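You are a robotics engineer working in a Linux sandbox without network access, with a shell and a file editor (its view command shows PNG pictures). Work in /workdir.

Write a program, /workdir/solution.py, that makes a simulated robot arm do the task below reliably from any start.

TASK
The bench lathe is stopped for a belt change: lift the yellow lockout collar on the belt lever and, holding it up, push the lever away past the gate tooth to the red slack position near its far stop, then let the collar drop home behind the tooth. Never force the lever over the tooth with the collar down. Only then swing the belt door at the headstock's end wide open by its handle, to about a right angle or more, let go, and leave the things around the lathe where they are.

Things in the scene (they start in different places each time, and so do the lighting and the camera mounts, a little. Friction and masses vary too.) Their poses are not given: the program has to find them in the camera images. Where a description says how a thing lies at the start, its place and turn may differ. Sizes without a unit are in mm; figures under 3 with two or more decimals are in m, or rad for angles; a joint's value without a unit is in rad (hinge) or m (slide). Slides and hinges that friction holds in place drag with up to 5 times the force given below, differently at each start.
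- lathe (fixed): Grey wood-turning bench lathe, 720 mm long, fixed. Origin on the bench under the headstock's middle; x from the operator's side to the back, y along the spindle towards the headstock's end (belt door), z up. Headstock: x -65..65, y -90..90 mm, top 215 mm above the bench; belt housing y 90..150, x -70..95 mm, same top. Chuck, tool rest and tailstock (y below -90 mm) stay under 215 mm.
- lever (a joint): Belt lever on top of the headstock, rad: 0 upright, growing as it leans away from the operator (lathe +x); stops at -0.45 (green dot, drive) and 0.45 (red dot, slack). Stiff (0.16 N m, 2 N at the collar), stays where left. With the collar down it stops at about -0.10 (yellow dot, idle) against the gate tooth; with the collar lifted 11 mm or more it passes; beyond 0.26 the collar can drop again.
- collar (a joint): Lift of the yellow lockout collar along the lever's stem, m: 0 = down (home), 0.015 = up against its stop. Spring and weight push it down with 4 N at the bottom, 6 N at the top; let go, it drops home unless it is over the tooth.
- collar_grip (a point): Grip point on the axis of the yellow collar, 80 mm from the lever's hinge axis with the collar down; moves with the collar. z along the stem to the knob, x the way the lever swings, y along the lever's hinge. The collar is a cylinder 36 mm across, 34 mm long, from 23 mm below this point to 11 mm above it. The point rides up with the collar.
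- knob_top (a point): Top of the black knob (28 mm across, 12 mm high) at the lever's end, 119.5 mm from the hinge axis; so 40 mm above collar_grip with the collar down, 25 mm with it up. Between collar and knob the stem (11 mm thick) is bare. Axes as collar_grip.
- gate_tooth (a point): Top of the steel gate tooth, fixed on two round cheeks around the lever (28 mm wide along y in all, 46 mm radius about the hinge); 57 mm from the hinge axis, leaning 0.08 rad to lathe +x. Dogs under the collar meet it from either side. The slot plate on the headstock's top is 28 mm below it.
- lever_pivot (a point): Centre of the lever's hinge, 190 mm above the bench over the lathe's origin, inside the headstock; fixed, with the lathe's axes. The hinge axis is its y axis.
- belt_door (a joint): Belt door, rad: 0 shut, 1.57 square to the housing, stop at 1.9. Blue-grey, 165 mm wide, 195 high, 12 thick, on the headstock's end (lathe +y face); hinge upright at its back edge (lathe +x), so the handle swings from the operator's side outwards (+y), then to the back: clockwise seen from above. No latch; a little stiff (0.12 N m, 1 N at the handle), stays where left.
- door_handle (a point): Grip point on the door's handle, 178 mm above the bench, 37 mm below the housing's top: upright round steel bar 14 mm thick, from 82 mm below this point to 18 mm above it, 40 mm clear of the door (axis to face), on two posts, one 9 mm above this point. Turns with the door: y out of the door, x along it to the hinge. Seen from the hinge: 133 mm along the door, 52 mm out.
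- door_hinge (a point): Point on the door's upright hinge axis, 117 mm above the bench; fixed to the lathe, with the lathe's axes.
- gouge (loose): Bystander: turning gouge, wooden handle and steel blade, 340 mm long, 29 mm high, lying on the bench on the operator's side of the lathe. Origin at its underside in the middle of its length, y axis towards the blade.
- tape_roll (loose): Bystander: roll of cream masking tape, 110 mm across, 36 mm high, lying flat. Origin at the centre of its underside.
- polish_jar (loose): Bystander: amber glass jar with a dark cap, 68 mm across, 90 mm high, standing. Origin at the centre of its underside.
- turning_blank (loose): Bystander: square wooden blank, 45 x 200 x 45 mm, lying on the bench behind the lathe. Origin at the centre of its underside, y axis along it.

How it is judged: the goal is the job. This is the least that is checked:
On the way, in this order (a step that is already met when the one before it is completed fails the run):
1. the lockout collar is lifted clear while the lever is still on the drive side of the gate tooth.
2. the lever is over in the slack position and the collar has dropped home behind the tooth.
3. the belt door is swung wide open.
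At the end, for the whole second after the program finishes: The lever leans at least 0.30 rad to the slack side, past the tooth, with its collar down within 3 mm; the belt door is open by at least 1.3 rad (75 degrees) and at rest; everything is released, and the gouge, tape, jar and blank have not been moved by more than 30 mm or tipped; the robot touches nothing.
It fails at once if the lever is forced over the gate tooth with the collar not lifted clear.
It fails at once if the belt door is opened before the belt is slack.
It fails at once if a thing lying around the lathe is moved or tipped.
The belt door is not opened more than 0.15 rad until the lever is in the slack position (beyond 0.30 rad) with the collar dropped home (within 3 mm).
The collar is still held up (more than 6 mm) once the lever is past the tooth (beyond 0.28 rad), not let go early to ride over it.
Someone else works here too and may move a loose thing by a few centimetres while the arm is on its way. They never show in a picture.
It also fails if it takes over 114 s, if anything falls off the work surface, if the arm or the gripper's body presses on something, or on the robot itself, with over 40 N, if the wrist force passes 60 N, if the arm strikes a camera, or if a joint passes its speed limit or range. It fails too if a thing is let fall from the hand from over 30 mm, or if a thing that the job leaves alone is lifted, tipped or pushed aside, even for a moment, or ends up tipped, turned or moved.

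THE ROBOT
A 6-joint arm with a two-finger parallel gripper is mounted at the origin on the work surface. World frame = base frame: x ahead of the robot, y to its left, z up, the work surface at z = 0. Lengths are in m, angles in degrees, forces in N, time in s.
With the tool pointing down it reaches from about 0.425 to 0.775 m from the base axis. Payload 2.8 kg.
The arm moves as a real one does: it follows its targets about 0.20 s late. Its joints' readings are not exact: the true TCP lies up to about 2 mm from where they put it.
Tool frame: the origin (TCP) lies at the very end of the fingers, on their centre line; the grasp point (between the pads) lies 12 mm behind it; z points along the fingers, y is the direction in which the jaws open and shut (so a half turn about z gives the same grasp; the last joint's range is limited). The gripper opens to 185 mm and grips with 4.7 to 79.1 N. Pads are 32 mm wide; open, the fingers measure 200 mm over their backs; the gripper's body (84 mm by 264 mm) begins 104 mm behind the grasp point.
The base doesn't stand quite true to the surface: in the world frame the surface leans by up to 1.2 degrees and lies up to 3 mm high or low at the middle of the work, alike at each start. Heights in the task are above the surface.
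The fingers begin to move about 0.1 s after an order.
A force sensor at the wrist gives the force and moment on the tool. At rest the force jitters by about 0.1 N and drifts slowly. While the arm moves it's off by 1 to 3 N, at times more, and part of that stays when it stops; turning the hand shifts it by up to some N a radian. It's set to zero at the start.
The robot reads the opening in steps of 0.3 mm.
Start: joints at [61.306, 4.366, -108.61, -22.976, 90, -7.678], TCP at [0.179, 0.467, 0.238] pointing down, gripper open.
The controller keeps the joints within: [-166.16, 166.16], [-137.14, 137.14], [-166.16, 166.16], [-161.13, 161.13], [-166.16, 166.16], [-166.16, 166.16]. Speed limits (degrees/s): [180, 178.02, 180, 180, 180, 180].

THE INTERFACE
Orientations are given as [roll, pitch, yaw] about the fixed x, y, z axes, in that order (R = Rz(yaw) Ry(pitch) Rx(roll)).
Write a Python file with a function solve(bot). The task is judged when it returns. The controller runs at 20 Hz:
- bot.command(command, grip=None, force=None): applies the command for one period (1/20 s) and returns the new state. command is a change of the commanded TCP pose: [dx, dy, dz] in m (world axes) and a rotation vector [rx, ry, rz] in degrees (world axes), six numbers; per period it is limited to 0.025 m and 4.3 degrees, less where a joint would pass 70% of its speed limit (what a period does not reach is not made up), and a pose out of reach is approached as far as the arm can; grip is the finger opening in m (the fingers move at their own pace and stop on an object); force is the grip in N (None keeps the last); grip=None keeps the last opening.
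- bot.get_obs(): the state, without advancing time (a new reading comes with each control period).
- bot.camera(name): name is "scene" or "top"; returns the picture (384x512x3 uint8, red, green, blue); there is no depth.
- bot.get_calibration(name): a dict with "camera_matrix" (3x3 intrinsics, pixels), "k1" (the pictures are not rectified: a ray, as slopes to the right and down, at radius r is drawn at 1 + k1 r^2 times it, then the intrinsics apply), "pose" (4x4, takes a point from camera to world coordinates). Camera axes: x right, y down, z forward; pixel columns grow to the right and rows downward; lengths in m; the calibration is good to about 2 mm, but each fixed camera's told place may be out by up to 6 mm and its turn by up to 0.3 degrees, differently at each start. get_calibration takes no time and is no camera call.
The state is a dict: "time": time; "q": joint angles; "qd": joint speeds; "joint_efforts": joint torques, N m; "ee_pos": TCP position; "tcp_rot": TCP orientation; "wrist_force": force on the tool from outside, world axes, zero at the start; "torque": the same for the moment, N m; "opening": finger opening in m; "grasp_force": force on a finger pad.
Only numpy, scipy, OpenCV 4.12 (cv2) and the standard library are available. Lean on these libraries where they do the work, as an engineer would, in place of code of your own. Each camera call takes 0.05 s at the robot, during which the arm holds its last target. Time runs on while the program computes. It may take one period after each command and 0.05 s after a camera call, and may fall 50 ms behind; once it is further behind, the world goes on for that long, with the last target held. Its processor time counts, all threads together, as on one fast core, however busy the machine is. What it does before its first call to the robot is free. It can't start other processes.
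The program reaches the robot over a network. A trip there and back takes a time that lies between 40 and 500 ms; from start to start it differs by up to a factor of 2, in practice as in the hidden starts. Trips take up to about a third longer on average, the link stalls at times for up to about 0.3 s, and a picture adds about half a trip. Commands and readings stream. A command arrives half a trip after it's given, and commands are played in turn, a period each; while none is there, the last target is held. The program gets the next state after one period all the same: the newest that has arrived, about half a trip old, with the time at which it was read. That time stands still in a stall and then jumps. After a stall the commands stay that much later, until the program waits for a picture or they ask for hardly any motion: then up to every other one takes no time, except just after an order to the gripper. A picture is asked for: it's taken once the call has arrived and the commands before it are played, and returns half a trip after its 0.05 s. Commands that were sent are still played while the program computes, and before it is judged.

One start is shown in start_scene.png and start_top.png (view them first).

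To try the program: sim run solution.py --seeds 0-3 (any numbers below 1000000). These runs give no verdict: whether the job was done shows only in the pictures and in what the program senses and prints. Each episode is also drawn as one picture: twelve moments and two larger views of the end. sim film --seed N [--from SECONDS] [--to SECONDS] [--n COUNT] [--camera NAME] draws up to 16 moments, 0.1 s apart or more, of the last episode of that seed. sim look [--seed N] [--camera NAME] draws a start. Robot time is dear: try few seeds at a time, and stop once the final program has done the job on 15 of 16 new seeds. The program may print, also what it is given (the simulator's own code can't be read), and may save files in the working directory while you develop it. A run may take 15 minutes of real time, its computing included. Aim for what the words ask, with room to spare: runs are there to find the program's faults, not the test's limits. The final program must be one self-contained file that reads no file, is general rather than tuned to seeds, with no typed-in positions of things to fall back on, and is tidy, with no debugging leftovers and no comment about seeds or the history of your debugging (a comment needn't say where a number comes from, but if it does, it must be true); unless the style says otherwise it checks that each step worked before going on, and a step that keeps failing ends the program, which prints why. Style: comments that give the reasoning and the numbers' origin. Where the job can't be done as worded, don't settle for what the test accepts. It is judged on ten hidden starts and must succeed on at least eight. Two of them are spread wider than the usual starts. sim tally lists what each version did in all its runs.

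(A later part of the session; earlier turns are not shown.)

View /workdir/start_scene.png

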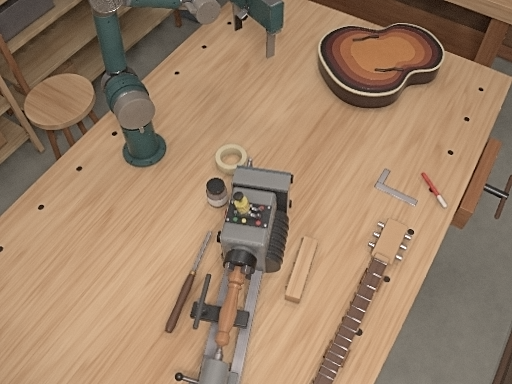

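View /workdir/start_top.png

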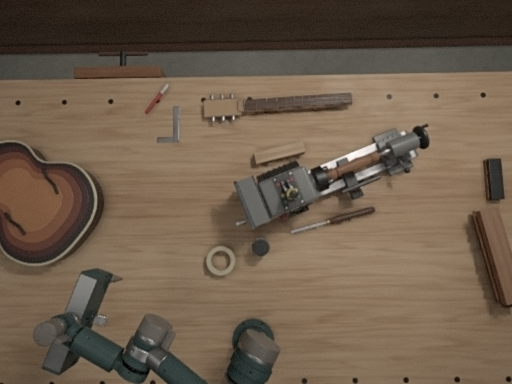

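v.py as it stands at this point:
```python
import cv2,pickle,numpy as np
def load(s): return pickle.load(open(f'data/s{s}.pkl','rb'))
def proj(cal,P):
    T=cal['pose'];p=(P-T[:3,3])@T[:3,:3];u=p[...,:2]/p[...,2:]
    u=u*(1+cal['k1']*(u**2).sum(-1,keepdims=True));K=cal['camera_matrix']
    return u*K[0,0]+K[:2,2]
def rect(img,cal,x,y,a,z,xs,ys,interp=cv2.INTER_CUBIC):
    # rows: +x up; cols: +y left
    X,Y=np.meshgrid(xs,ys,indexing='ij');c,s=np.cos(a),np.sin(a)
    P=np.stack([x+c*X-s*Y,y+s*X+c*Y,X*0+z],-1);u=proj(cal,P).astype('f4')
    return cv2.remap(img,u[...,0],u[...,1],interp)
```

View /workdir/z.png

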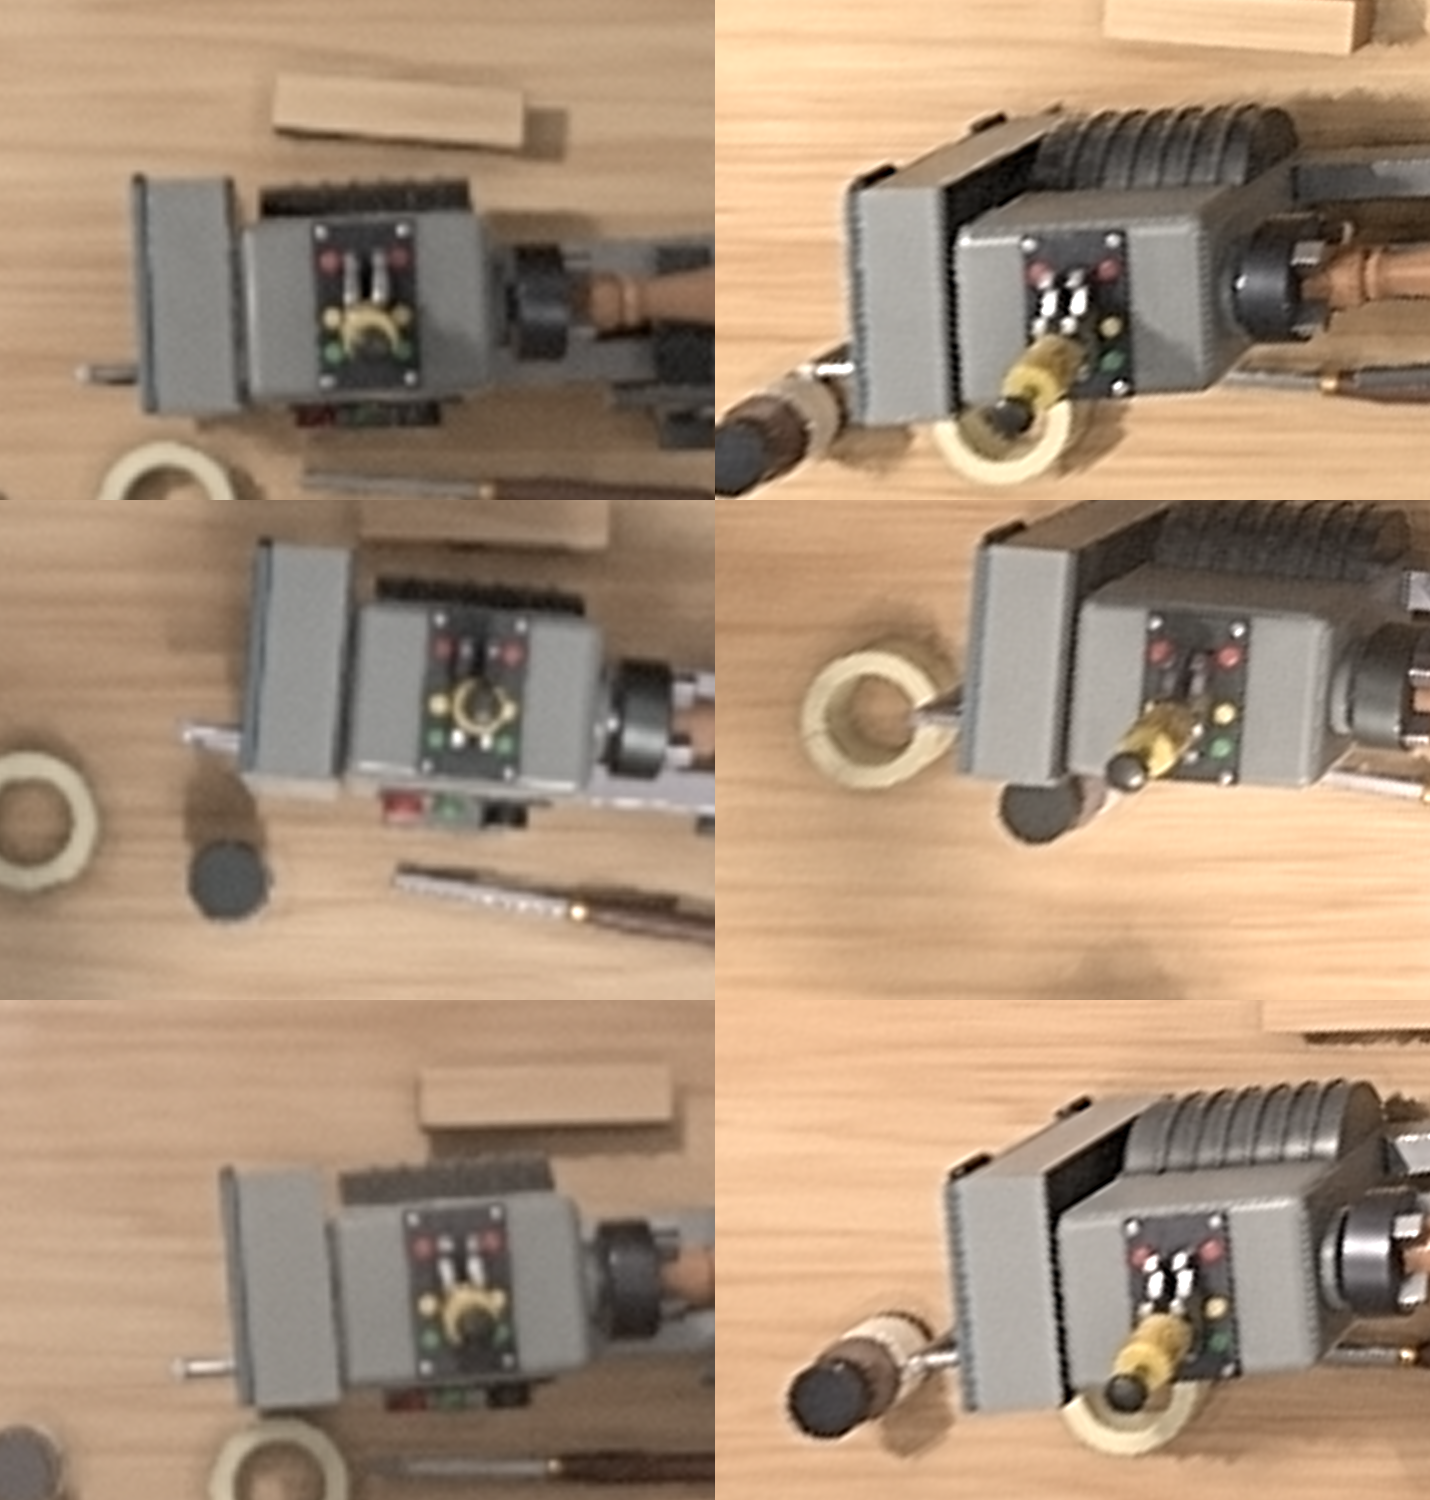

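```bash
cd /workdir; cat > p1.py <<'E'
from v import *
import time
Z=.218
def model(xs,ys):
    X,Y=np.meshgrid(xs*1e3,ys*1e3,indexing='ij');A=abs(Y)
    im=np.zeros(X.shape+(3,),'f4')+(120,120,115)
    im[(abs(X)<58)&(A<37)]=(55,53,52)
    for x,y,r,c in ((34,24,6,(170,60,65)),(-8,24,6,(190,170,80)),(-34,24,6,(55,120,75)),(52,29,3.5,(190,190,190)),(-52,29,3.5,(190,190,190))):
        im[np.hypot(X-x,A-y)<r]=c
    m=(abs(X)<56)&(A<70)&(A>17)
    return im.astype('f4'),m
def feat(im):
    l=np.log(np.maximum(im,0)+15);r,g,b=l[...,0],l[...,1],l[...,2]
    return np.dstack([(r+g+b)/3,2.5*(r-g),1.5*((r+g)/2-b)]).astype('f4')
def coarse(img,cal):
    st=.003;xs=np.arange(-19,20)*st;ys=np.arange(-24,25)*st
    t,m=model(np.arange(-58,59)*.001,np.arange(-73,74)*.001)
    t=feat(cv2.GaussianBlur(t,(0,0),2)[1::3,1::3]);m=m[1::3,1::3].astype('f4')
    g=np.arange(-110,111)*st;F=feat(img);best=[]
    for a in np.radians(np.arange(-60,61,4)):
        R=rect(F,cal,.56,-.05,a,Z,g,g,cv2.INTER_LINEAR)
        s=np.nan_to_num(cv2.matchTemplate(R,t,cv2.TM_CCOEFF_NORMED,mask=m),posinf=0,neginf=0);i,j=np.unravel_index(s.argmax(),s.shape)
        u,v=g[i+19],g[j+24];best.append((s.max(),.56+np.cos(a)*u-np.sin(a)*v,-.05+np.sin(a)*u+np.cos(a)*v,a))
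    return max(best)
from scipy.optimize import least_squares
def fine(img,cal,p):
    xs=np.arange(-70,71)*.001;ys=np.arange(-80,81)*.001
    t,m=model(xs,ys);t=feat(cv2.GaussianBlur(t,(0,0),2))[::2,::2];m=m[::2,::2]
    X,Y=np.meshgrid(xs[::2],ys[::2],indexing='ij')
    if cal['k1']<-.05: m=m&~((X<.012)&(Y>-.018)&(Y<.07))
    t=t[m];t-=t.mean(0);F=feat(img)
    from scipy.ndimage import map_coordinates,spline_filter
    F=[spline_filter(F[...,k]) for k in range(3)]
    X=X[m];Y=Y[m]
    def res(p):
        c,s=np.cos(p[2]),np.sin(p[2]);u=proj(cal,np.stack([p[0]+c*X-s*Y,p[1]+s*X+c*Y,X*0+Z],-1))
        v=np.stack([map_coordinates(f,u.T[::-1],prefilter=False) for f in F],-1);v-=v.mean(0)
        return (v-t*((v*t).sum(0)/(t*t).sum(0))).ravel()
    return least_squares(res,p,x_scale=[.001,.001,.02],loss='soft_l1',f_scale=.15).x
if __name__=='__main__':
  out={};acc={'top':[],'scene':[]}
  for s in range(24):
    d=load(s);t0=time.time();o=[]
    for c in ('top','scene'):
        im=np.mean(d[c],0).astype('f4');b=coarse(im,d[c+'_cal']);p=fine(im,d[c+'_cal'],b[1:]);o.append((b[0],p));out[s,c]=p
        acc[c].append(rect(im,d[c+'_cal'],*p,Z,np.arange(240,-240,-1)*.0005,np.arange(480,-240,-1)*.0005))
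    print(s,'%.2f %.2f'%(o[0][0],o[1][0]),(o[0][1]*[1e3,1e3,57.3]).round(1),((o[1][1]-o[0][1])*[1e3,1e3,57.3]).round(1),round(time.time()-t0,2))
  pickle.dump(out,open('poses.pkl','wb'))
  ims=[]
  for c in acc:
    a=cv2.resize((np.mean(acc[c],0)[:,:,::-1]*1.4).clip(0,255).astype('u1'),None,fx=2,fy=2);ims.append(a)
  cv2.imwrite('z.png',np.vstack(ims))
E
python3 p1.py
```

View /workdir/z.png

```text
0 0.69 0.39 [ 555.1 -198.2   16.4] [-229.5  314.8  -54.4] 1.73
1 0.74 0.44 [637.6 -17.9  17.4] [  9.6 -11.6   5. ] 1.91
2 0.71 0.45 [486.  -57.    3.5] [-6.9  1.2  1.7] 1.61
3 0.74 0.52 [ 616.8 -149.2    7.7] [ 0.9 -1.   2.1] 1.61
4 0.79 0.59 [ 562.8 -131.1   -4.5] [-2.7 -3.2  0.8] 1.52
5 0.73 0.53 [ 563.9 -169.2  -17.1] [ -1.9 -11.3   7.7] 1.79
6 0.77 0.67 [ 580.9 -198.1   -6.5] [-0.3 -1.6  0.8] 1.56
7 0.74 0.57 [495.2 -41.1 -13. ] [-1.8  3.4  1.1] 1.51
8 0.66 0.66 [ 449.4 -165.3  -12.1] [12.3 -5.   0.6] 1.42
9 0.72 0.34 [625.  -57.7  26.8] [-301.   -21.3   52. ] 2.28
10 0.72 0.42 [ 581.5 -205.9    1.9] [ 6.9 -3.4  3.4] 2.0
11 0.71 0.65 [ 503.7 -113.   -16.1] [ 2.1 -9.1  0.4] 1.46
12 0.70 0.51 [580.9 -39.6  14.8] [  7.4 -12.2   0.4] 1.62
13 0.73 0.38 [490.4 -73.9   7.7] [-93.3 213.5 -61.7] 1.72
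14 0.72 0.51 [619.3 -40.6   9.6] [-2.5 -0.2  2.4] 1.6
15 0.68 0.57 [ 567.2 -154.2    2.9] [ 0.4 -3.   1.6] 1.63
16 0.69 0.54 [ 513.4 -102.6    6.2] [10.8  5.1  1.1] 1.54
17 0.73 0.34 [498.3 -55.6  12.2] [119.9 -29.7 -73.1] 1.81
18 0.79 0.55 [ 5.476e+02 -8.030e+01  2.000e-01] [ 5.8 -1.9  1.3] 1.52
19 0.71 0.55 [613.5 -65.5  -4.3] [-9.3 -6.2  0.9] 1.5
20 0.74 0.53 [ 582.3 -114.1    5.6] [ 3.8 -1.1 -0.1] 1.53
21 0.77 0.49 [ 496.7 -122.8    5.1] [-5.5 -4.9  1.7] 1.51
22 0.73 0.48 [ 553.4 -191.6   19.9] [-0.5  0.5  1.1] 1.46
23 0.73 0.42 [614.5 -15.1  12.1] [-0.8  1.2  2.7] 1.5
```

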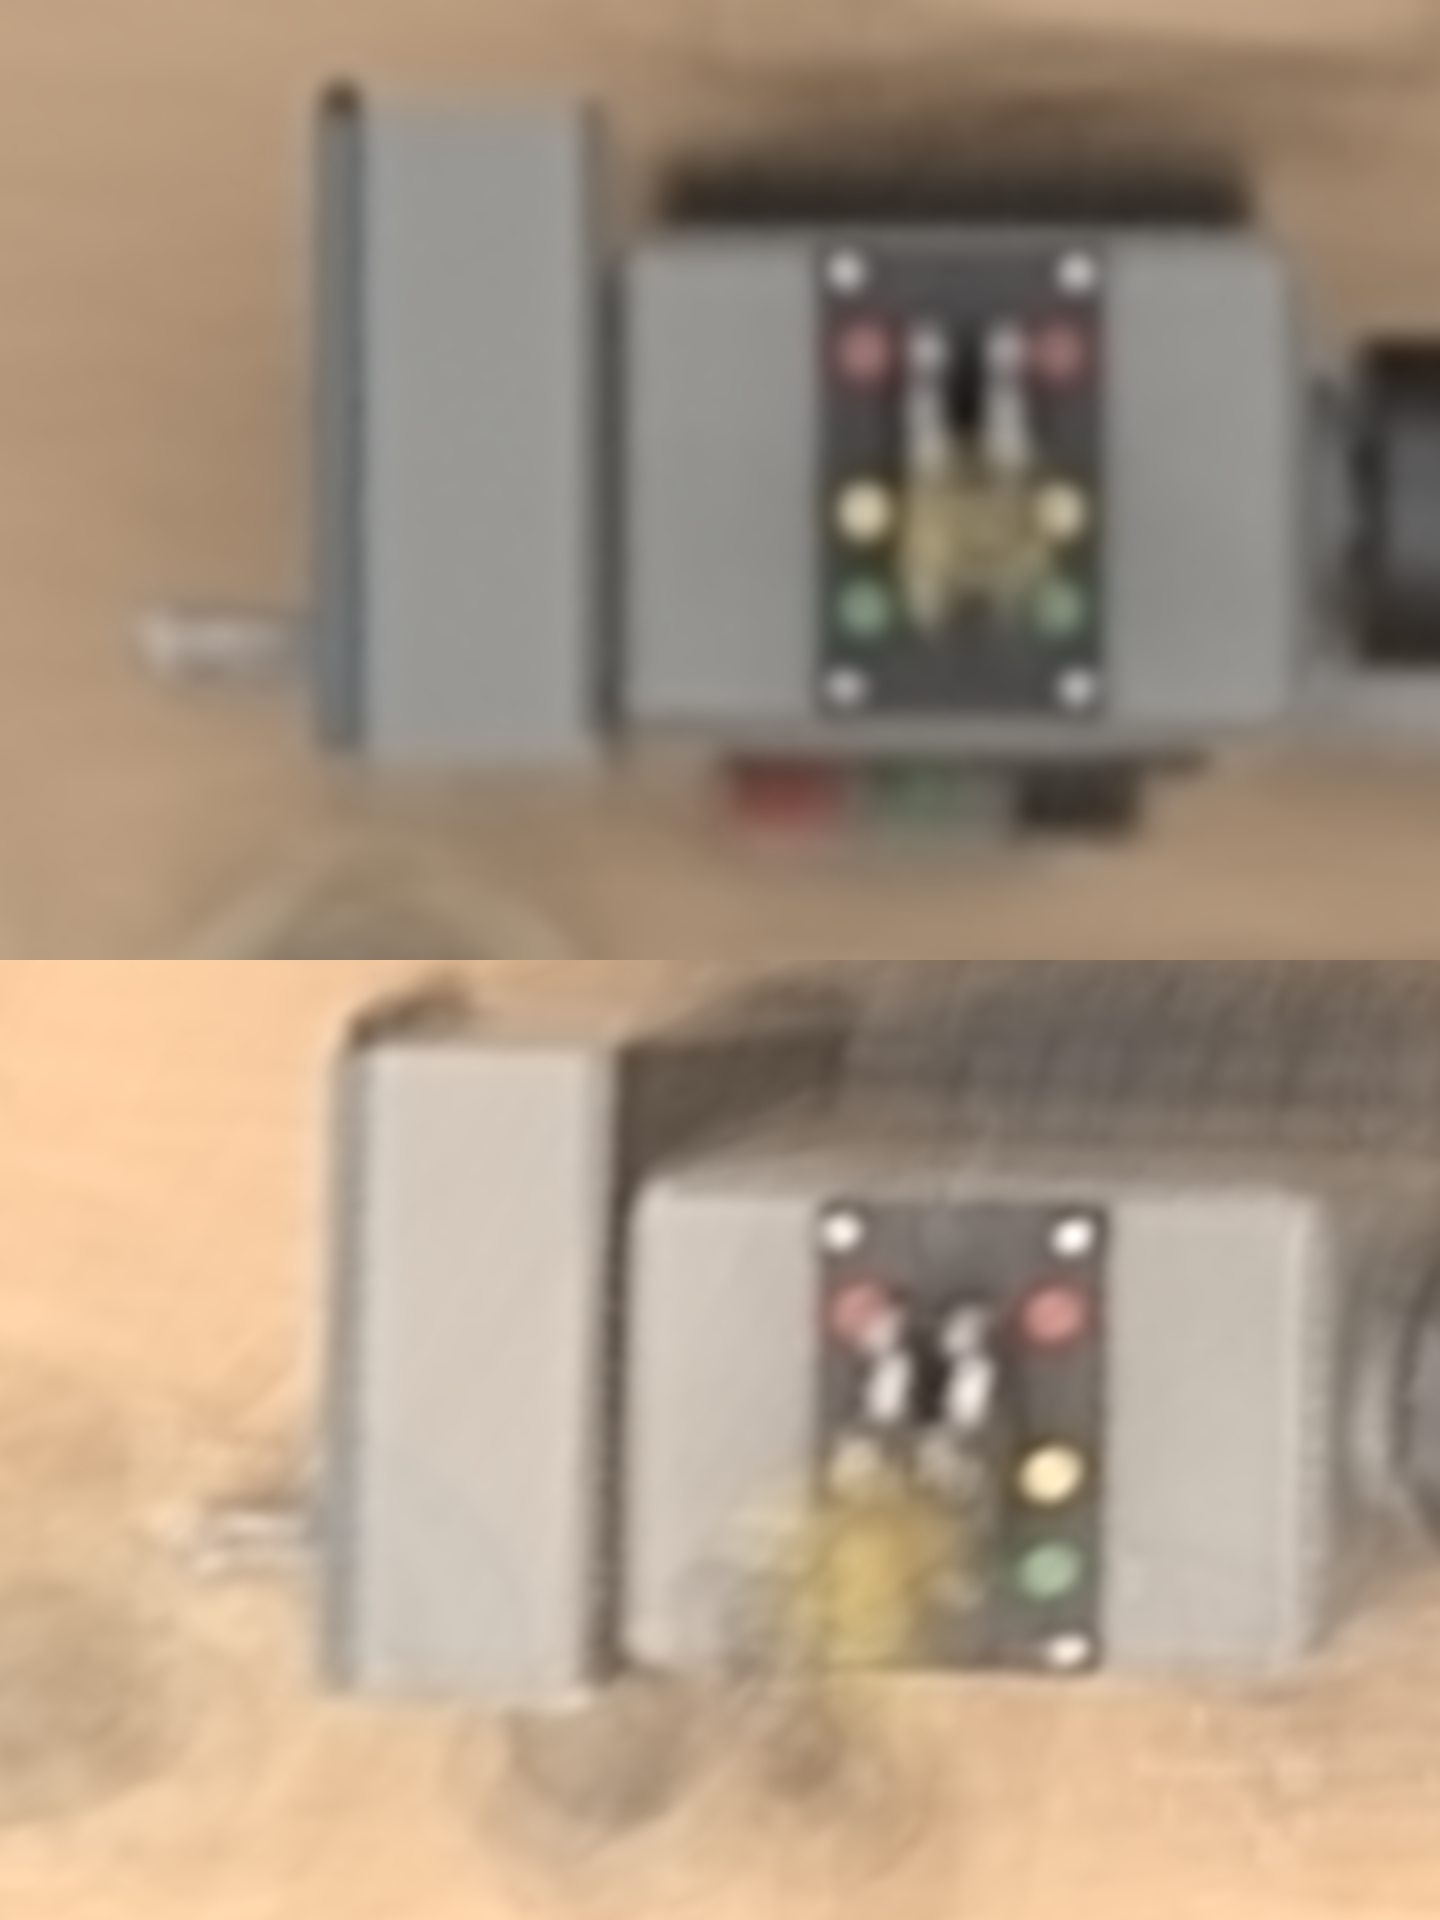

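```bash
cd /workdir; cat > vision.py <<'E'
import cv2
import numpy as np
from scipy.ndimage import map_coordinates
from scipy.optimize import least_squares
from scipy.spatial.transform import Rotation

MM = 1e-3
TOP_Z = 215 * MM
PLATE_Z = 218 * MM
PIVOT_Z = 190 * MM
LEVER_STOP = 0.45

def rot(axis, angle):
    return Rotation.from_euler(axis, angle).as_matrix()


def project(cal, points):
    """World points (..., 3) to pixels, lens distortion included."""
    pose, matrix = np.asarray(cal["pose"]), np.asarray(cal["camera_matrix"])
    local = (points - pose[:3, 3]) @ pose[:3, :3]
    ray = local[..., :2] / local[..., 2:]
    ray = ray * (1 + cal["k1"] * (ray ** 2).sum(-1, keepdims=True))
    return ray * np.diag(matrix)[:2] + matrix[:2, 2]


def to_world(place, points):
    """Lathe coordinates to world, for a lathe at place = (x, y, yaw)."""
    return points @ rot("z", place[2]).T + (place[0], place[1], 0)


def plane_grid(xs, ys):
    x, y = np.meshgrid(xs, ys, indexing="ij")
    return np.stack([x, y, np.full_like(x, PLATE_Z)], -1)


def features(rgb):
    """Log brightness, red against green, yellow against blue: lighting only adds offsets."""
    r, g, b = np.moveaxis(np.log(rgb + 15.0), -1, 0)
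    return np.dstack([(r + g + b) / 3, 2.5 * (r - g), 1.5 * ((r + g) / 2 - b)]).astype(np.float32)


def top_model(step):
    grid = plane_grid(np.arange(-78, 103) * MM, np.arange(-72, 145) * MM)
    x, y = grid[..., 0] / MM, grid[..., 1] / MM
    rgb = np.full(grid.shape, (120, 120, 115), np.float32)
    rgb[(abs(x) < 58.5) & (abs(y) < 36.5)] = 55, 53, 52
    for cx, cy, radius, colour in ((32.5, 24, 6, (170, 60, 65)), (-7.8, 24, 6, (190, 170, 80)),
                                   (-32.5, 24, 6, (55, 120, 75)), (52, 29, 3.5, (190, 190, 190)),
                                   (-52, 29, 3.5, (190, 190, 190))):
        rgb[np.hypot(x - cx, abs(y) - cy) < radius] = colour
    rgb[(x < -70) | (x > 95)] = 150, 120, 95
    plate = (abs(x) < 56) & (abs(y) > 17) & (abs(y) < 70)
    housing = y > 105
    thin = np.s_[::step, ::step]
    return grid[thin], features(cv2.GaussianBlur(rgb, (0, 0), 2))[thin], plate[thin], housing[thin]


def search_lathe(feat, cal, centre, half_width, yaws):
    step = 3
    grid, model, plate, housing = top_model(step)
    mask = (plate | housing).astype(np.float32)
    n = int(half_width / (step * MM))
    area = plane_grid(*(grid[0, 0, k] + np.arange(-n, grid.shape[k] + n) * step * MM for k in (0, 1)))
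    found = []
    for yaw in yaws:
        place = (*centre, yaw)
        view = cv2.remap(feat, project(cal, to_world(place, area)).astype(np.float32), None, cv2.INTER_LINEAR)
        score = cv2.matchTemplate(view, model, cv2.TM_CCOEFF_NORMED, mask=mask)
        _, best, _, (col, row) = cv2.minMaxLoc(np.nan_to_num(score, posinf=0, neginf=0))
        shift = np.array([row - n, col - n, 0]) * step * MM
        found.append((best, *to_world(place, shift)[:2], yaw))
    return max(found)


def lever_outline(cal, place, angle, radius, low, high):
    t = np.linspace(0, 2 * np.pi, 24, endpoint=False)
    rims = np.array([(radius * np.cos(a), radius * np.sin(a), h) for h in (low, high) for a in t]) * MM
    return project(cal, to_world(place, rims @ rot("y", angle).T + (0, 0, PIVOT_Z)))


def refine_lathe(feat, cal, place, lever_angles):
    grid, model, plate, housing = top_model(2)
    hidden = np.zeros(feat.shape[:2], np.uint8)
    outline = np.vstack([lever_outline(cal, place, a, 21, 45, 120) for a in lever_angles])
    cv2.fillConvexPoly(hidden, cv2.convexHull(outline.round().astype(np.int32)), 1)
    pixels = project(cal, to_world(place, grid))
    use = plate & (cv2.remap(hidden, pixels.astype(np.float32), None, cv2.INTER_NEAREST) == 0)
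    points, model = grid[use], model[use] - model[use].mean(0)
    def misfit(p):
        pixels = project(cal, to_world(p, points)).T[::-1]
        seen = np.stack([map_coordinates(feat[..., k], pixels, order=1) for k in range(3)], -1)
        seen -= seen.mean(0)
        gain = (seen * model).sum(0) / (model ** 2).sum(0)
        return (seen - gain * model).ravel()
    return least_squares(misfit, place, x_scale=(MM, MM, 0.02), loss="soft_l1", f_scale=0.15).x


def lever_scores(feat, cal, place, angles, lift=0):
    zoom = 4
    corner = project(cal, to_world(place, np.array([0, 0, PIVOT_Z + 80 * MM]))).astype(int) - 40
    patch = cv2.getRectSubPix(feat, (80, 80), tuple(corner + 39.5)) if 0 else feat[corner[1]:corner[1] + 80, corner[0]:corner[0] + 80]
    patch = cv2.resize(patch, None, fx=zoom, fy=zoom)
    yellow = np.clip(patch[..., 2] - patch[..., 1], 0, 1)
    def silhouette(angle, *cylinder):
        outline = (lever_outline(cal, place, angle, *cylinder) - corner + 0.5) * zoom - 0.5
        mask = np.zeros(yellow.shape, np.uint8)
        return cv2.fillConvexPoly(mask, cv2.convexHull(outline.round().astype(np.int32)), 1) > 0
    scores = []
    for angle in angles:
        knob = silhouette(angle, 14, 107.5, 119.5)
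        collar = silhouette(angle, 18, 57 + lift, 91 + lift) & ~knob
        scores.append(yellow[collar].mean() - yellow[knob].mean())
    return np.array(scores)
E
cat > t1.py <<'E'
from vision import *
from v import load,rect
import time,pickle
A=np.arange(-.5,.51,.01);T=[];D=[]
for s in range(24):
    d=load(s);t0=time.time();F={c:features(np.mean(d[c],0)) for c in('top','scene')};C={c:d[c+'_cal'] for c in F}
    b=search_lathe(F['top'],C['top'],(.56,-.05),.3,np.radians(np.arange(-60,61,4)))
    b2=search_lathe(F['scene'],C['scene'],b[1:3],.025,b[3]+np.radians([-2,0,2]))
    P={'top':np.array(b[1:]),'scene':np.array(b2[1:])};an={}
    for c in F:
        P[c]=refine_lathe(F[c],C[c],P[c],(-.45,-.1));sc=lever_scores(F[c],C[c],P[c],A);a=A[sc.argmax()]
        P[c]=refine_lathe(F[c],C[c],P[c],(a,));sc=lever_scores(F[c],C[c],P[c],A);an[c]=(A[sc.argmax()],sc.max())
        im=rect(np.mean(d[c],0).astype('f4'),C[c],*P[c],.218,np.arange(110,-110,-1)*.001,np.arange(230,-90,-1)*.001)
        T.append((im[:,:,::-1]*1.3).clip(0,255).astype('u1'))
    D.append((P['scene']-P['top'])*[1e3,1e3,57.3])
    print(s,'%.2f %.2f'%(b[0],b2[0]),(P['top']*[1e3,1e3,57.3]).round(1),D[-1].round(1),np.round(an['top'],2),np.round(an['scene'],2),round(time.time()-t0,2))
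print(np.mean(D,0),np.std(D,0))
cv2.imwrite('z.png',np.vstack([np.hstack(T[i*6:i*6+6]) for i in range(8)]))
E
python3 t1.py
```

View /workdir/z.png

```text
0 0.73 0.45 [ 555.3 -198.3   16.6] [ 2.5 -1.8 -1. ] [-0.5   0.22] [-0.5   0.23] 1.27
1 0.76 0.49 [638.  -18.   17.5] [11.2 -9.   0.7] [-0.5  0.2] [-0.49  0.26] 1.31
2 0.74 0.51 [486.5 -57.2   3.8] [-6.5  2.3  0.1] [-0.46  0.17] [-0.4   0.18] 1.22
3 0.76 0.57 [ 617.2 -149.4    8.1] [ 1.  -0.6  1.1] [-0.5   0.08] [-0.26  0.17] 1.16
4 0.81 0.60 [ 562.9 -131.1   -4.5] [-2.1 -2.9  0.1] [-0.45  0.09] [-0.26  0.19] 1.18
5 0.75 0.56 [ 564.2 -169.4  -17. ] [ 1.6 -7.2  0.9] [-0.5   0.16] [-0.5   0.27] 1.2
6 0.77 0.67 [ 581.1 -198.1   -6.6] [ 0.1 -1.5  0.4] [-0.5   0.13] [-0.5   0.23] 1.21
7 0.76 0.62 [495.3 -41.2 -13. ] [-1.4  3.8  0.1] [-0.5   0.21] [-0.49  0.28] 1.11
8 0.70 0.68 [ 449.8 -165.2  -12.3] [11.9 -4.9  0.6] [-0.5   0.24] [-0.5   0.32] 1.16
9 0.75 0.35 [625.3 -57.7  26.9] [-3.7 -0.8 -1.5] [-0.5  0.1] [-0.41  0.15] 1.24
10 0.74 0.47 [ 581.5 -205.8    2. ] [ 9.8 -2.6 -0.1] [0.14 0.14] [-0.29  0.2 ] 1.23
11 0.75 0.66 [ 504.  -113.1  -16.1] [ 2.2 -8.9  0.1] [-0.48  0.26] [-0.5   0.42] 1.21
12 0.74 0.54 [581.4 -39.6  15.1] [  7.4 -11.8  -0.6] [-0.5   0.17] [-0.25  0.29] 1.17
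13 0.76 0.45 [490.8 -74.2   8. ] [ -2.  -11.5  -0.7] [-0.42  0.13] [-0.34  0.19] 1.26
14 0.73 0.56 [619.7 -40.6   9.9] [-2.4 -0.   1.6] [-0.49  0.1 ] [-0.26  0.21] 1.15
15 0.68 0.57 [ 567.1 -153.9    2.3] [ 0.9 -3.1  1.7] [-0.32  0.1 ] [-0.27  0.35] 1.26
16 0.73 0.56 [ 513.7 -102.4    6.3] [11.2  5.7 -0.2] [-0.46  0.23] [-0.45  0.33] 1.18
17 0.75 0.32 [498.7 -55.7  12.3] [14.6 -8.   0.1] [-0.43  0.16] [-0.47  0.23] 1.25
18 0.79 0.55 [ 5.478e+02 -8.030e+01  3.000e-01] [ 6.4 -1.5  0.3] [-0.44  0.18] [-0.36  0.25] 1.15
19 0.74 0.57 [613.7 -65.5  -4.4] [-8.8 -5.7 -0.1] [-0.5   0.14] [-0.5   0.26] 1.21
20 0.76 0.56 [ 582.4 -113.9    5.9] [ 3.9 -1.3 -0.6] [0.03 0.11] [-0.34  0.24] 1.17
21 0.76 0.54 [ 497.  -122.8    5.1] [-5.  -4.4  0.8] [-0.45  0.11] [-0.33  0.17] 1.21
22 0.76 0.54 [ 553.5 -191.5   19.5] [-0.1  1.   0.4] [-0.5   0.18] [-0.49  0.23] 1.19
23 0.74 0.47 [615.  -15.2  12.4] [-0.4  1.8  1.3] [-0.49  0.13] [-0.33  0.21] 1.16
[ 2.18300976 -3.03510284  0.22874354] [6.09338642 4.5254073  0.77922713]
```

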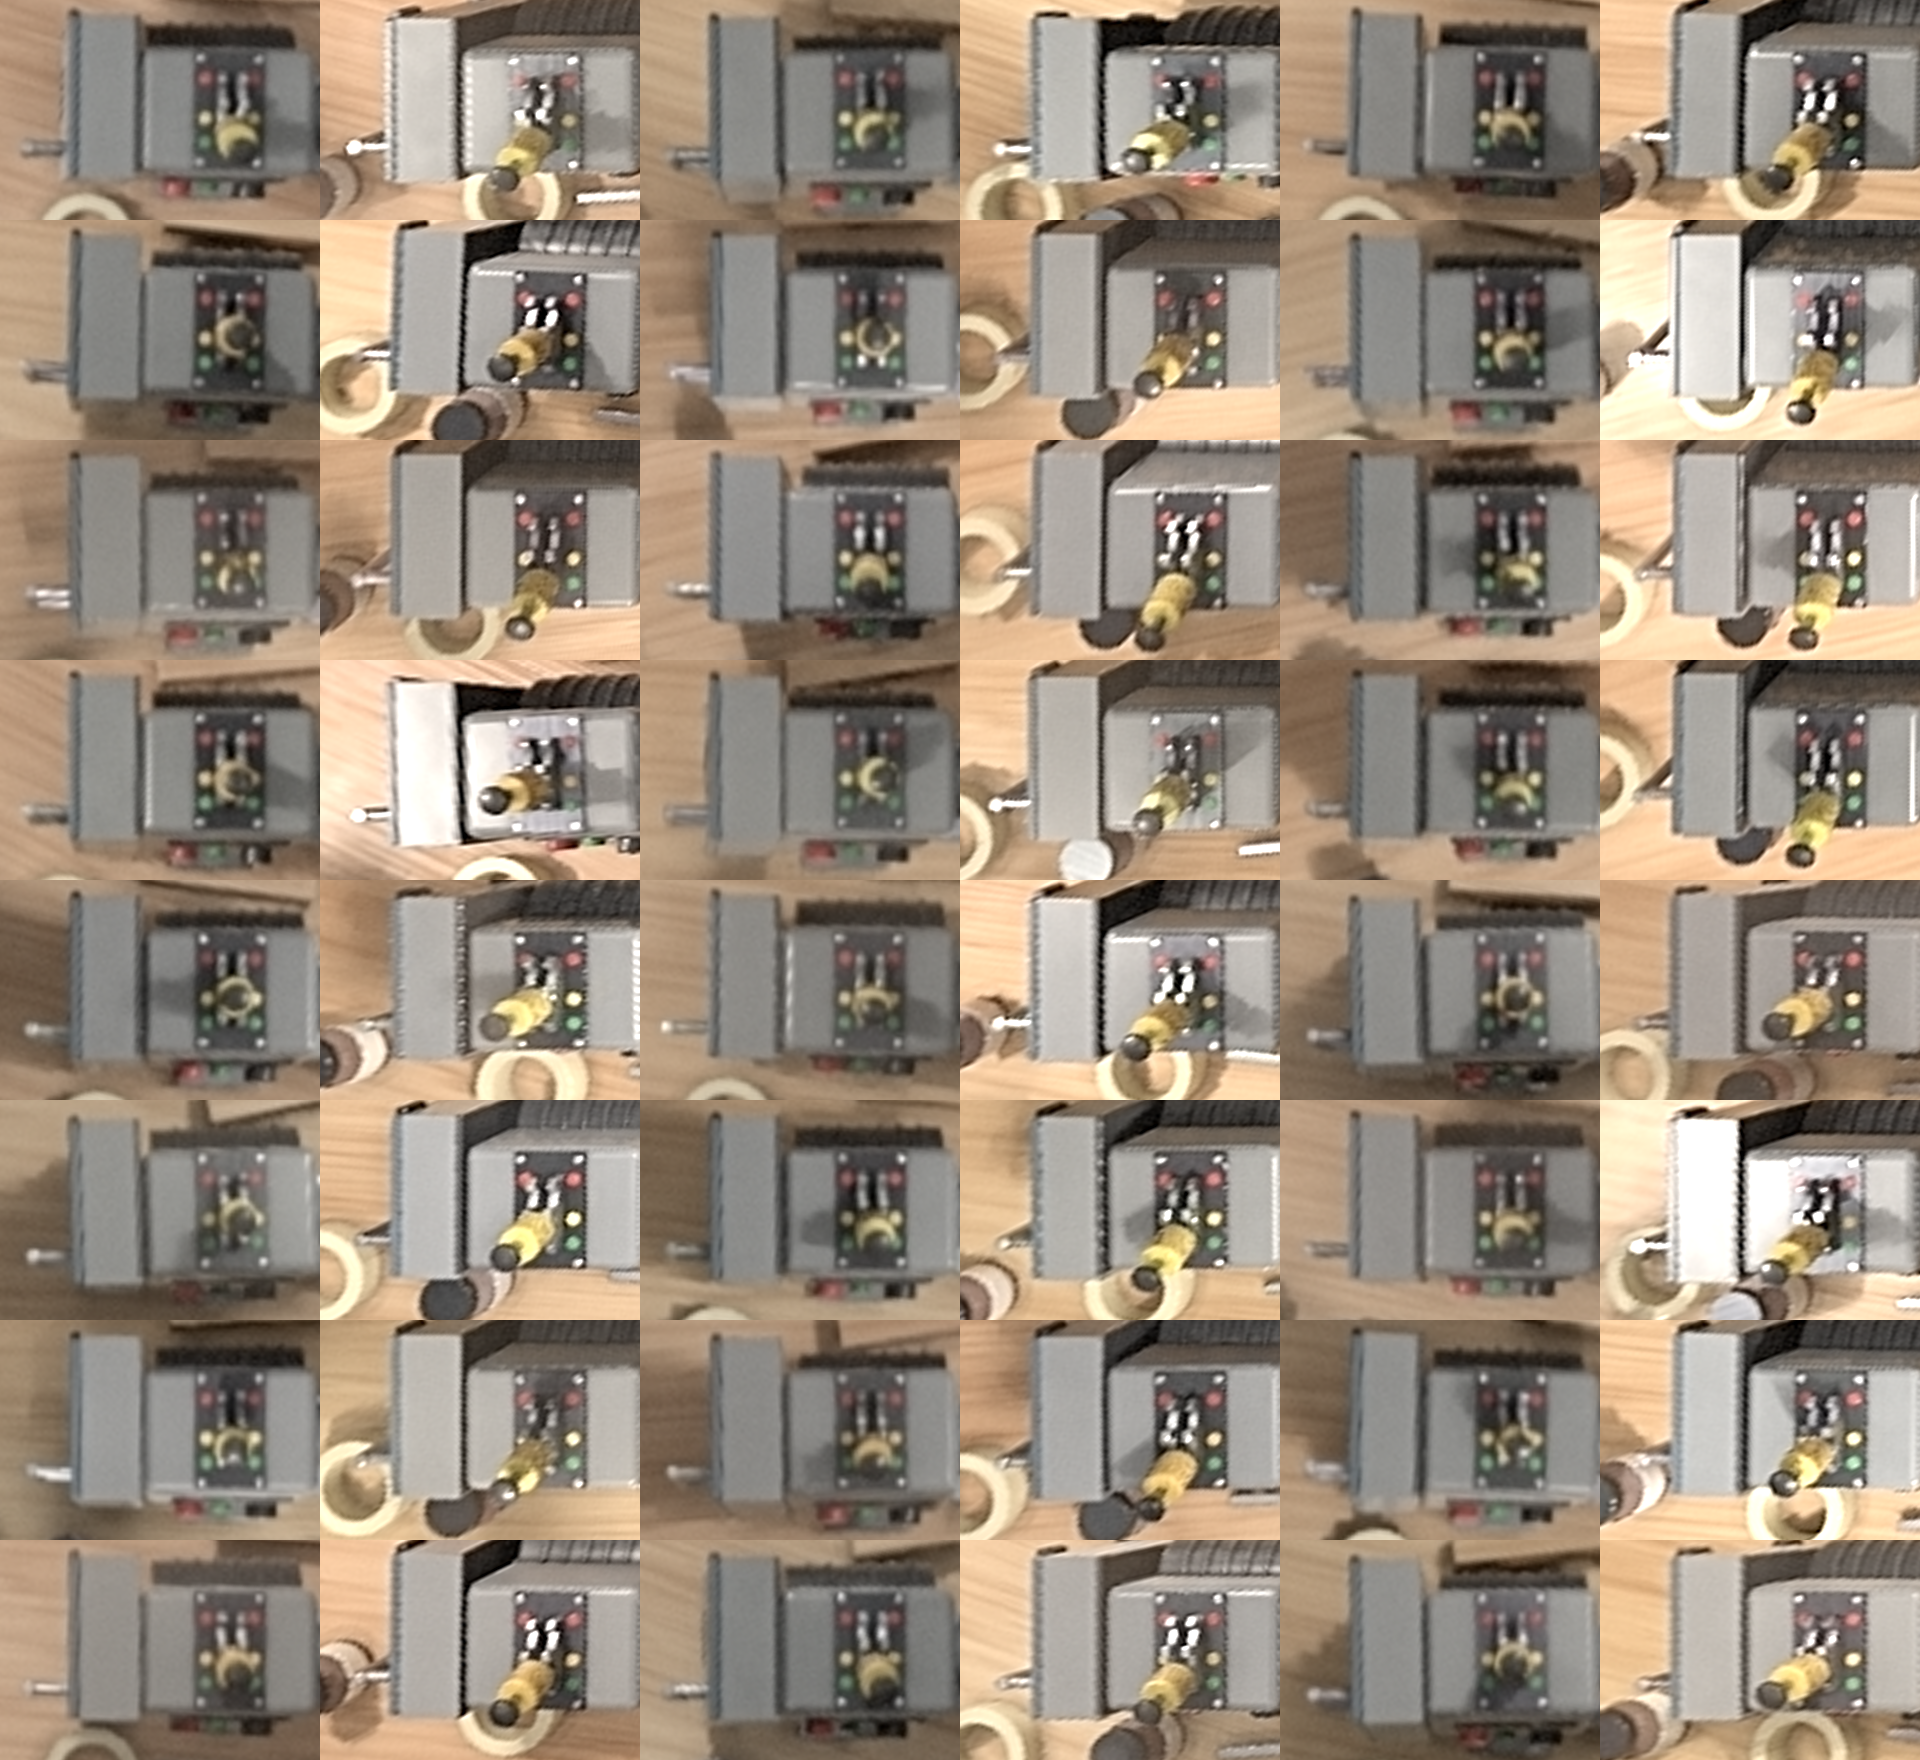

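```bash
cd /workdir; python3 - <<'E'
s=open('vision.py').read()
s=s[:s.index('def lever_scores')]+'''def lever_scores(feat, cal, place, angles, lift=0):
    zoom, size = 4, 56
    corner = project(cal, to_world(place, np.array([0, 0, PIVOT_Z + 70 * MM]))).astype(int) - size // 2
    patch = feat[corner[1]:corner[1] + size, corner[0]:corner[0] + size]
    yellow = np.clip(patch[..., 2] - patch[..., 1] - 0.15, 0, None)

    def paint(canvas, outline, value):
        corners = ((outline - corner + 0.5) * zoom - 0.5).round().astype(np.int32)
        cv2.fillConvexPoly(canvas, cv2.convexHull(corners), value)

    plate = np.zeros((size * zoom, size * zoom), np.float32)
    for side in (-1, 1):
        dot = np.array([(-7.8 + 6 * np.cos(a), 24 * side + 6 * np.sin(a), 0) for a in np.arange(0, 6.28, .4)])
        paint(plate, project(cal, to_world(place, dot * MM + (0, 0, PLATE_Z))), 0.7)
    scores = []
    for angle in angles:
        model = plate.copy()
        paint(model, lever_outline(cal, place, angle, 18, 57 + lift, 91 + lift), 1)
        paint(model, lever_outline(cal, place, angle, 14, 107.5, 119.5), 0)
        model = cv2.GaussianBlur(cv2.resize(model, (size, size), interpolation=cv2.INTER_AREA), (0, 0), 0.9)
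        scores.append(cv2.matchTemplate(yellow, model, cv2.TM_CCOEFF_NORMED).item())
    return np.array(scores)
'''
open('vision.py','w').write(s)
s=open('t1.py').read()
a=s.index("        im=rect");b=s.index("    D.append")
s=s[:a]+'''        co=project(C[c],to_world(P[c],np.array([0,0,.26]))).astype(int)-20
        im=cv2.resize((np.mean(d[c],0)[co[1]:co[1]+40,co[0]:co[0]+40,::-1]*1.3).clip(0,255).astype('u1'),None,fx=6,fy=6,interpolation=cv2.INTER_CUBIC)
        for cy in ((18,57,91),(14,107.5,119.5)):
            cv2.polylines(im,[cv2.convexHull(((lever_outline(C[c],P[c],an[c][0],*cy)-co+.5)*6-.5).round().astype('i4'))],True,(255,0,0))
        T.append(im)
'''+s[b:].replace("T[i*6:i*6+6]) for i in range(8)","T[i*8:i*8+8]) for i in range(6)")
open('t1.py','w').write(s)
E
python3 t1.py
```

View /workdir/z.png

```text
0 0.73 0.45 [ 555.3 -198.3   16.6] [ 3.2 -4.   1.4] [-0.5   0.59] [-0.49  0.66] 1.56
1 0.76 0.49 [638.1 -18.   17.5] [11.2 -9.3  1.1] [-0.45  0.58] [-0.47  0.62] 1.46
2 0.74 0.51 [486.6 -57.2   3.9] [-6.6  2.3  0.1] [-0.42  0.29] [-0.4   0.59] 1.4
3 0.76 0.57 [ 617.2 -149.4    8.1] [ 0.9 -0.6  1.2] [-0.5   0.16] [-0.25  0.41] 1.34
4 0.81 0.60 [ 563.  -131.1   -4.5] [-2.2 -3.   0.1] [-0.44  0.18] [-0.26  0.53] 1.25
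5 0.75 0.56 [ 564.2 -169.4  -17. ] [ 1.5 -7.2  1.1] [-0.49  0.24] [-0.48  0.67] 1.26
6 0.77 0.67 [ 581.1 -198.1   -6.6] [ 0.1 -1.5  0.5] [-0.45  0.26] [-0.49  0.69] 1.29
7 0.76 0.62 [495.3 -41.2 -13. ] [-1.5  3.8  0.3] [-0.49  0.42] [-0.4   0.74] 1.36
8 0.70 0.68 [ 449.8 -165.2  -12.3] [11.9 -4.9  0.6] [-0.48  0.53] [-0.45  0.69] 1.34
9 0.75 0.35 [625.3 -57.7  27.1] [-5.9 -2.6  0.1] [-0.49  0.15] [-0.34  0.38] 1.34
10 0.74 0.47 [ 581.6 -206.     1.8] [ 9.8 -2.4  0.1] [-0.26  0.46] [-0.27  0.71] 1.34
11 0.75 0.66 [ 503.9 -113.1  -16.1] [ 2.1 -8.9  0.2] [-0.45  0.62] [-0.47  0.79] 1.27
12 0.74 0.54 [581.4 -39.7  15.2] [  7.4 -11.8  -0.5] [-0.4   0.31] [-0.22  0.67] 1.35
13 0.76 0.45 [491.  -74.2   8. ] [ -3.3 -12.3   2.7] [-0.35  0.32] [-0.31  0.61] 1.47
14 0.73 0.56 [619.7 -40.6   9.8] [-2.5 -0.1  1.8] [-0.48  0.17] [-0.26  0.49] 1.39
15 0.68 0.57 [ 567.1 -153.8    1.9] [ 0.8 -3.3  2.3] [-0.26  0.5 ] [-0.24  0.69] 1.43
16 0.73 0.56 [ 513.7 -102.4    6.3] [11.2  5.7 -0.2] [-0.42  0.64] [-0.43  0.77] 1.34
17 0.75 0.32 [498.7 -55.7  12.3] [13.9 -8.7  1.7] [-0.39  0.29] [-0.43  0.65] 1.37
18 0.79 0.55 [ 5.478e+02 -8.040e+01  3.000e-01] [ 6.3 -1.6  0.4] [-0.38  0.38] [-0.35  0.66] 1.31
19 0.74 0.57 [613.7 -65.5  -4.4] [-8.7 -5.6 -0.3] [-0.49  0.27] [-0.48  0.6 ] 1.32
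20 0.76 0.56 [ 582.4 -114.1    5.8] [ 3.8 -1.2 -0.4] [-0.42  0.21] [-0.34  0.63] 1.29
21 0.76 0.54 [ 497.  -122.8    5.1] [-5.  -4.4  0.8] [-0.44  0.15] [-0.35  0.68] 1.29
22 0.76 0.54 [ 553.5 -191.4   19.5] [-0.1  0.8  0.8] [-0.49  0.44] [-0.44  0.64] 1.24
23 0.74 0.47 [615.1 -15.2  12.3] [-0.5  1.8  1.6] [-0.46  0.29] [-0.3   0.69] 1.33
[ 1.99365941 -3.29497483  0.72523633] [6.1806763  4.60648899 0.84097085]
```

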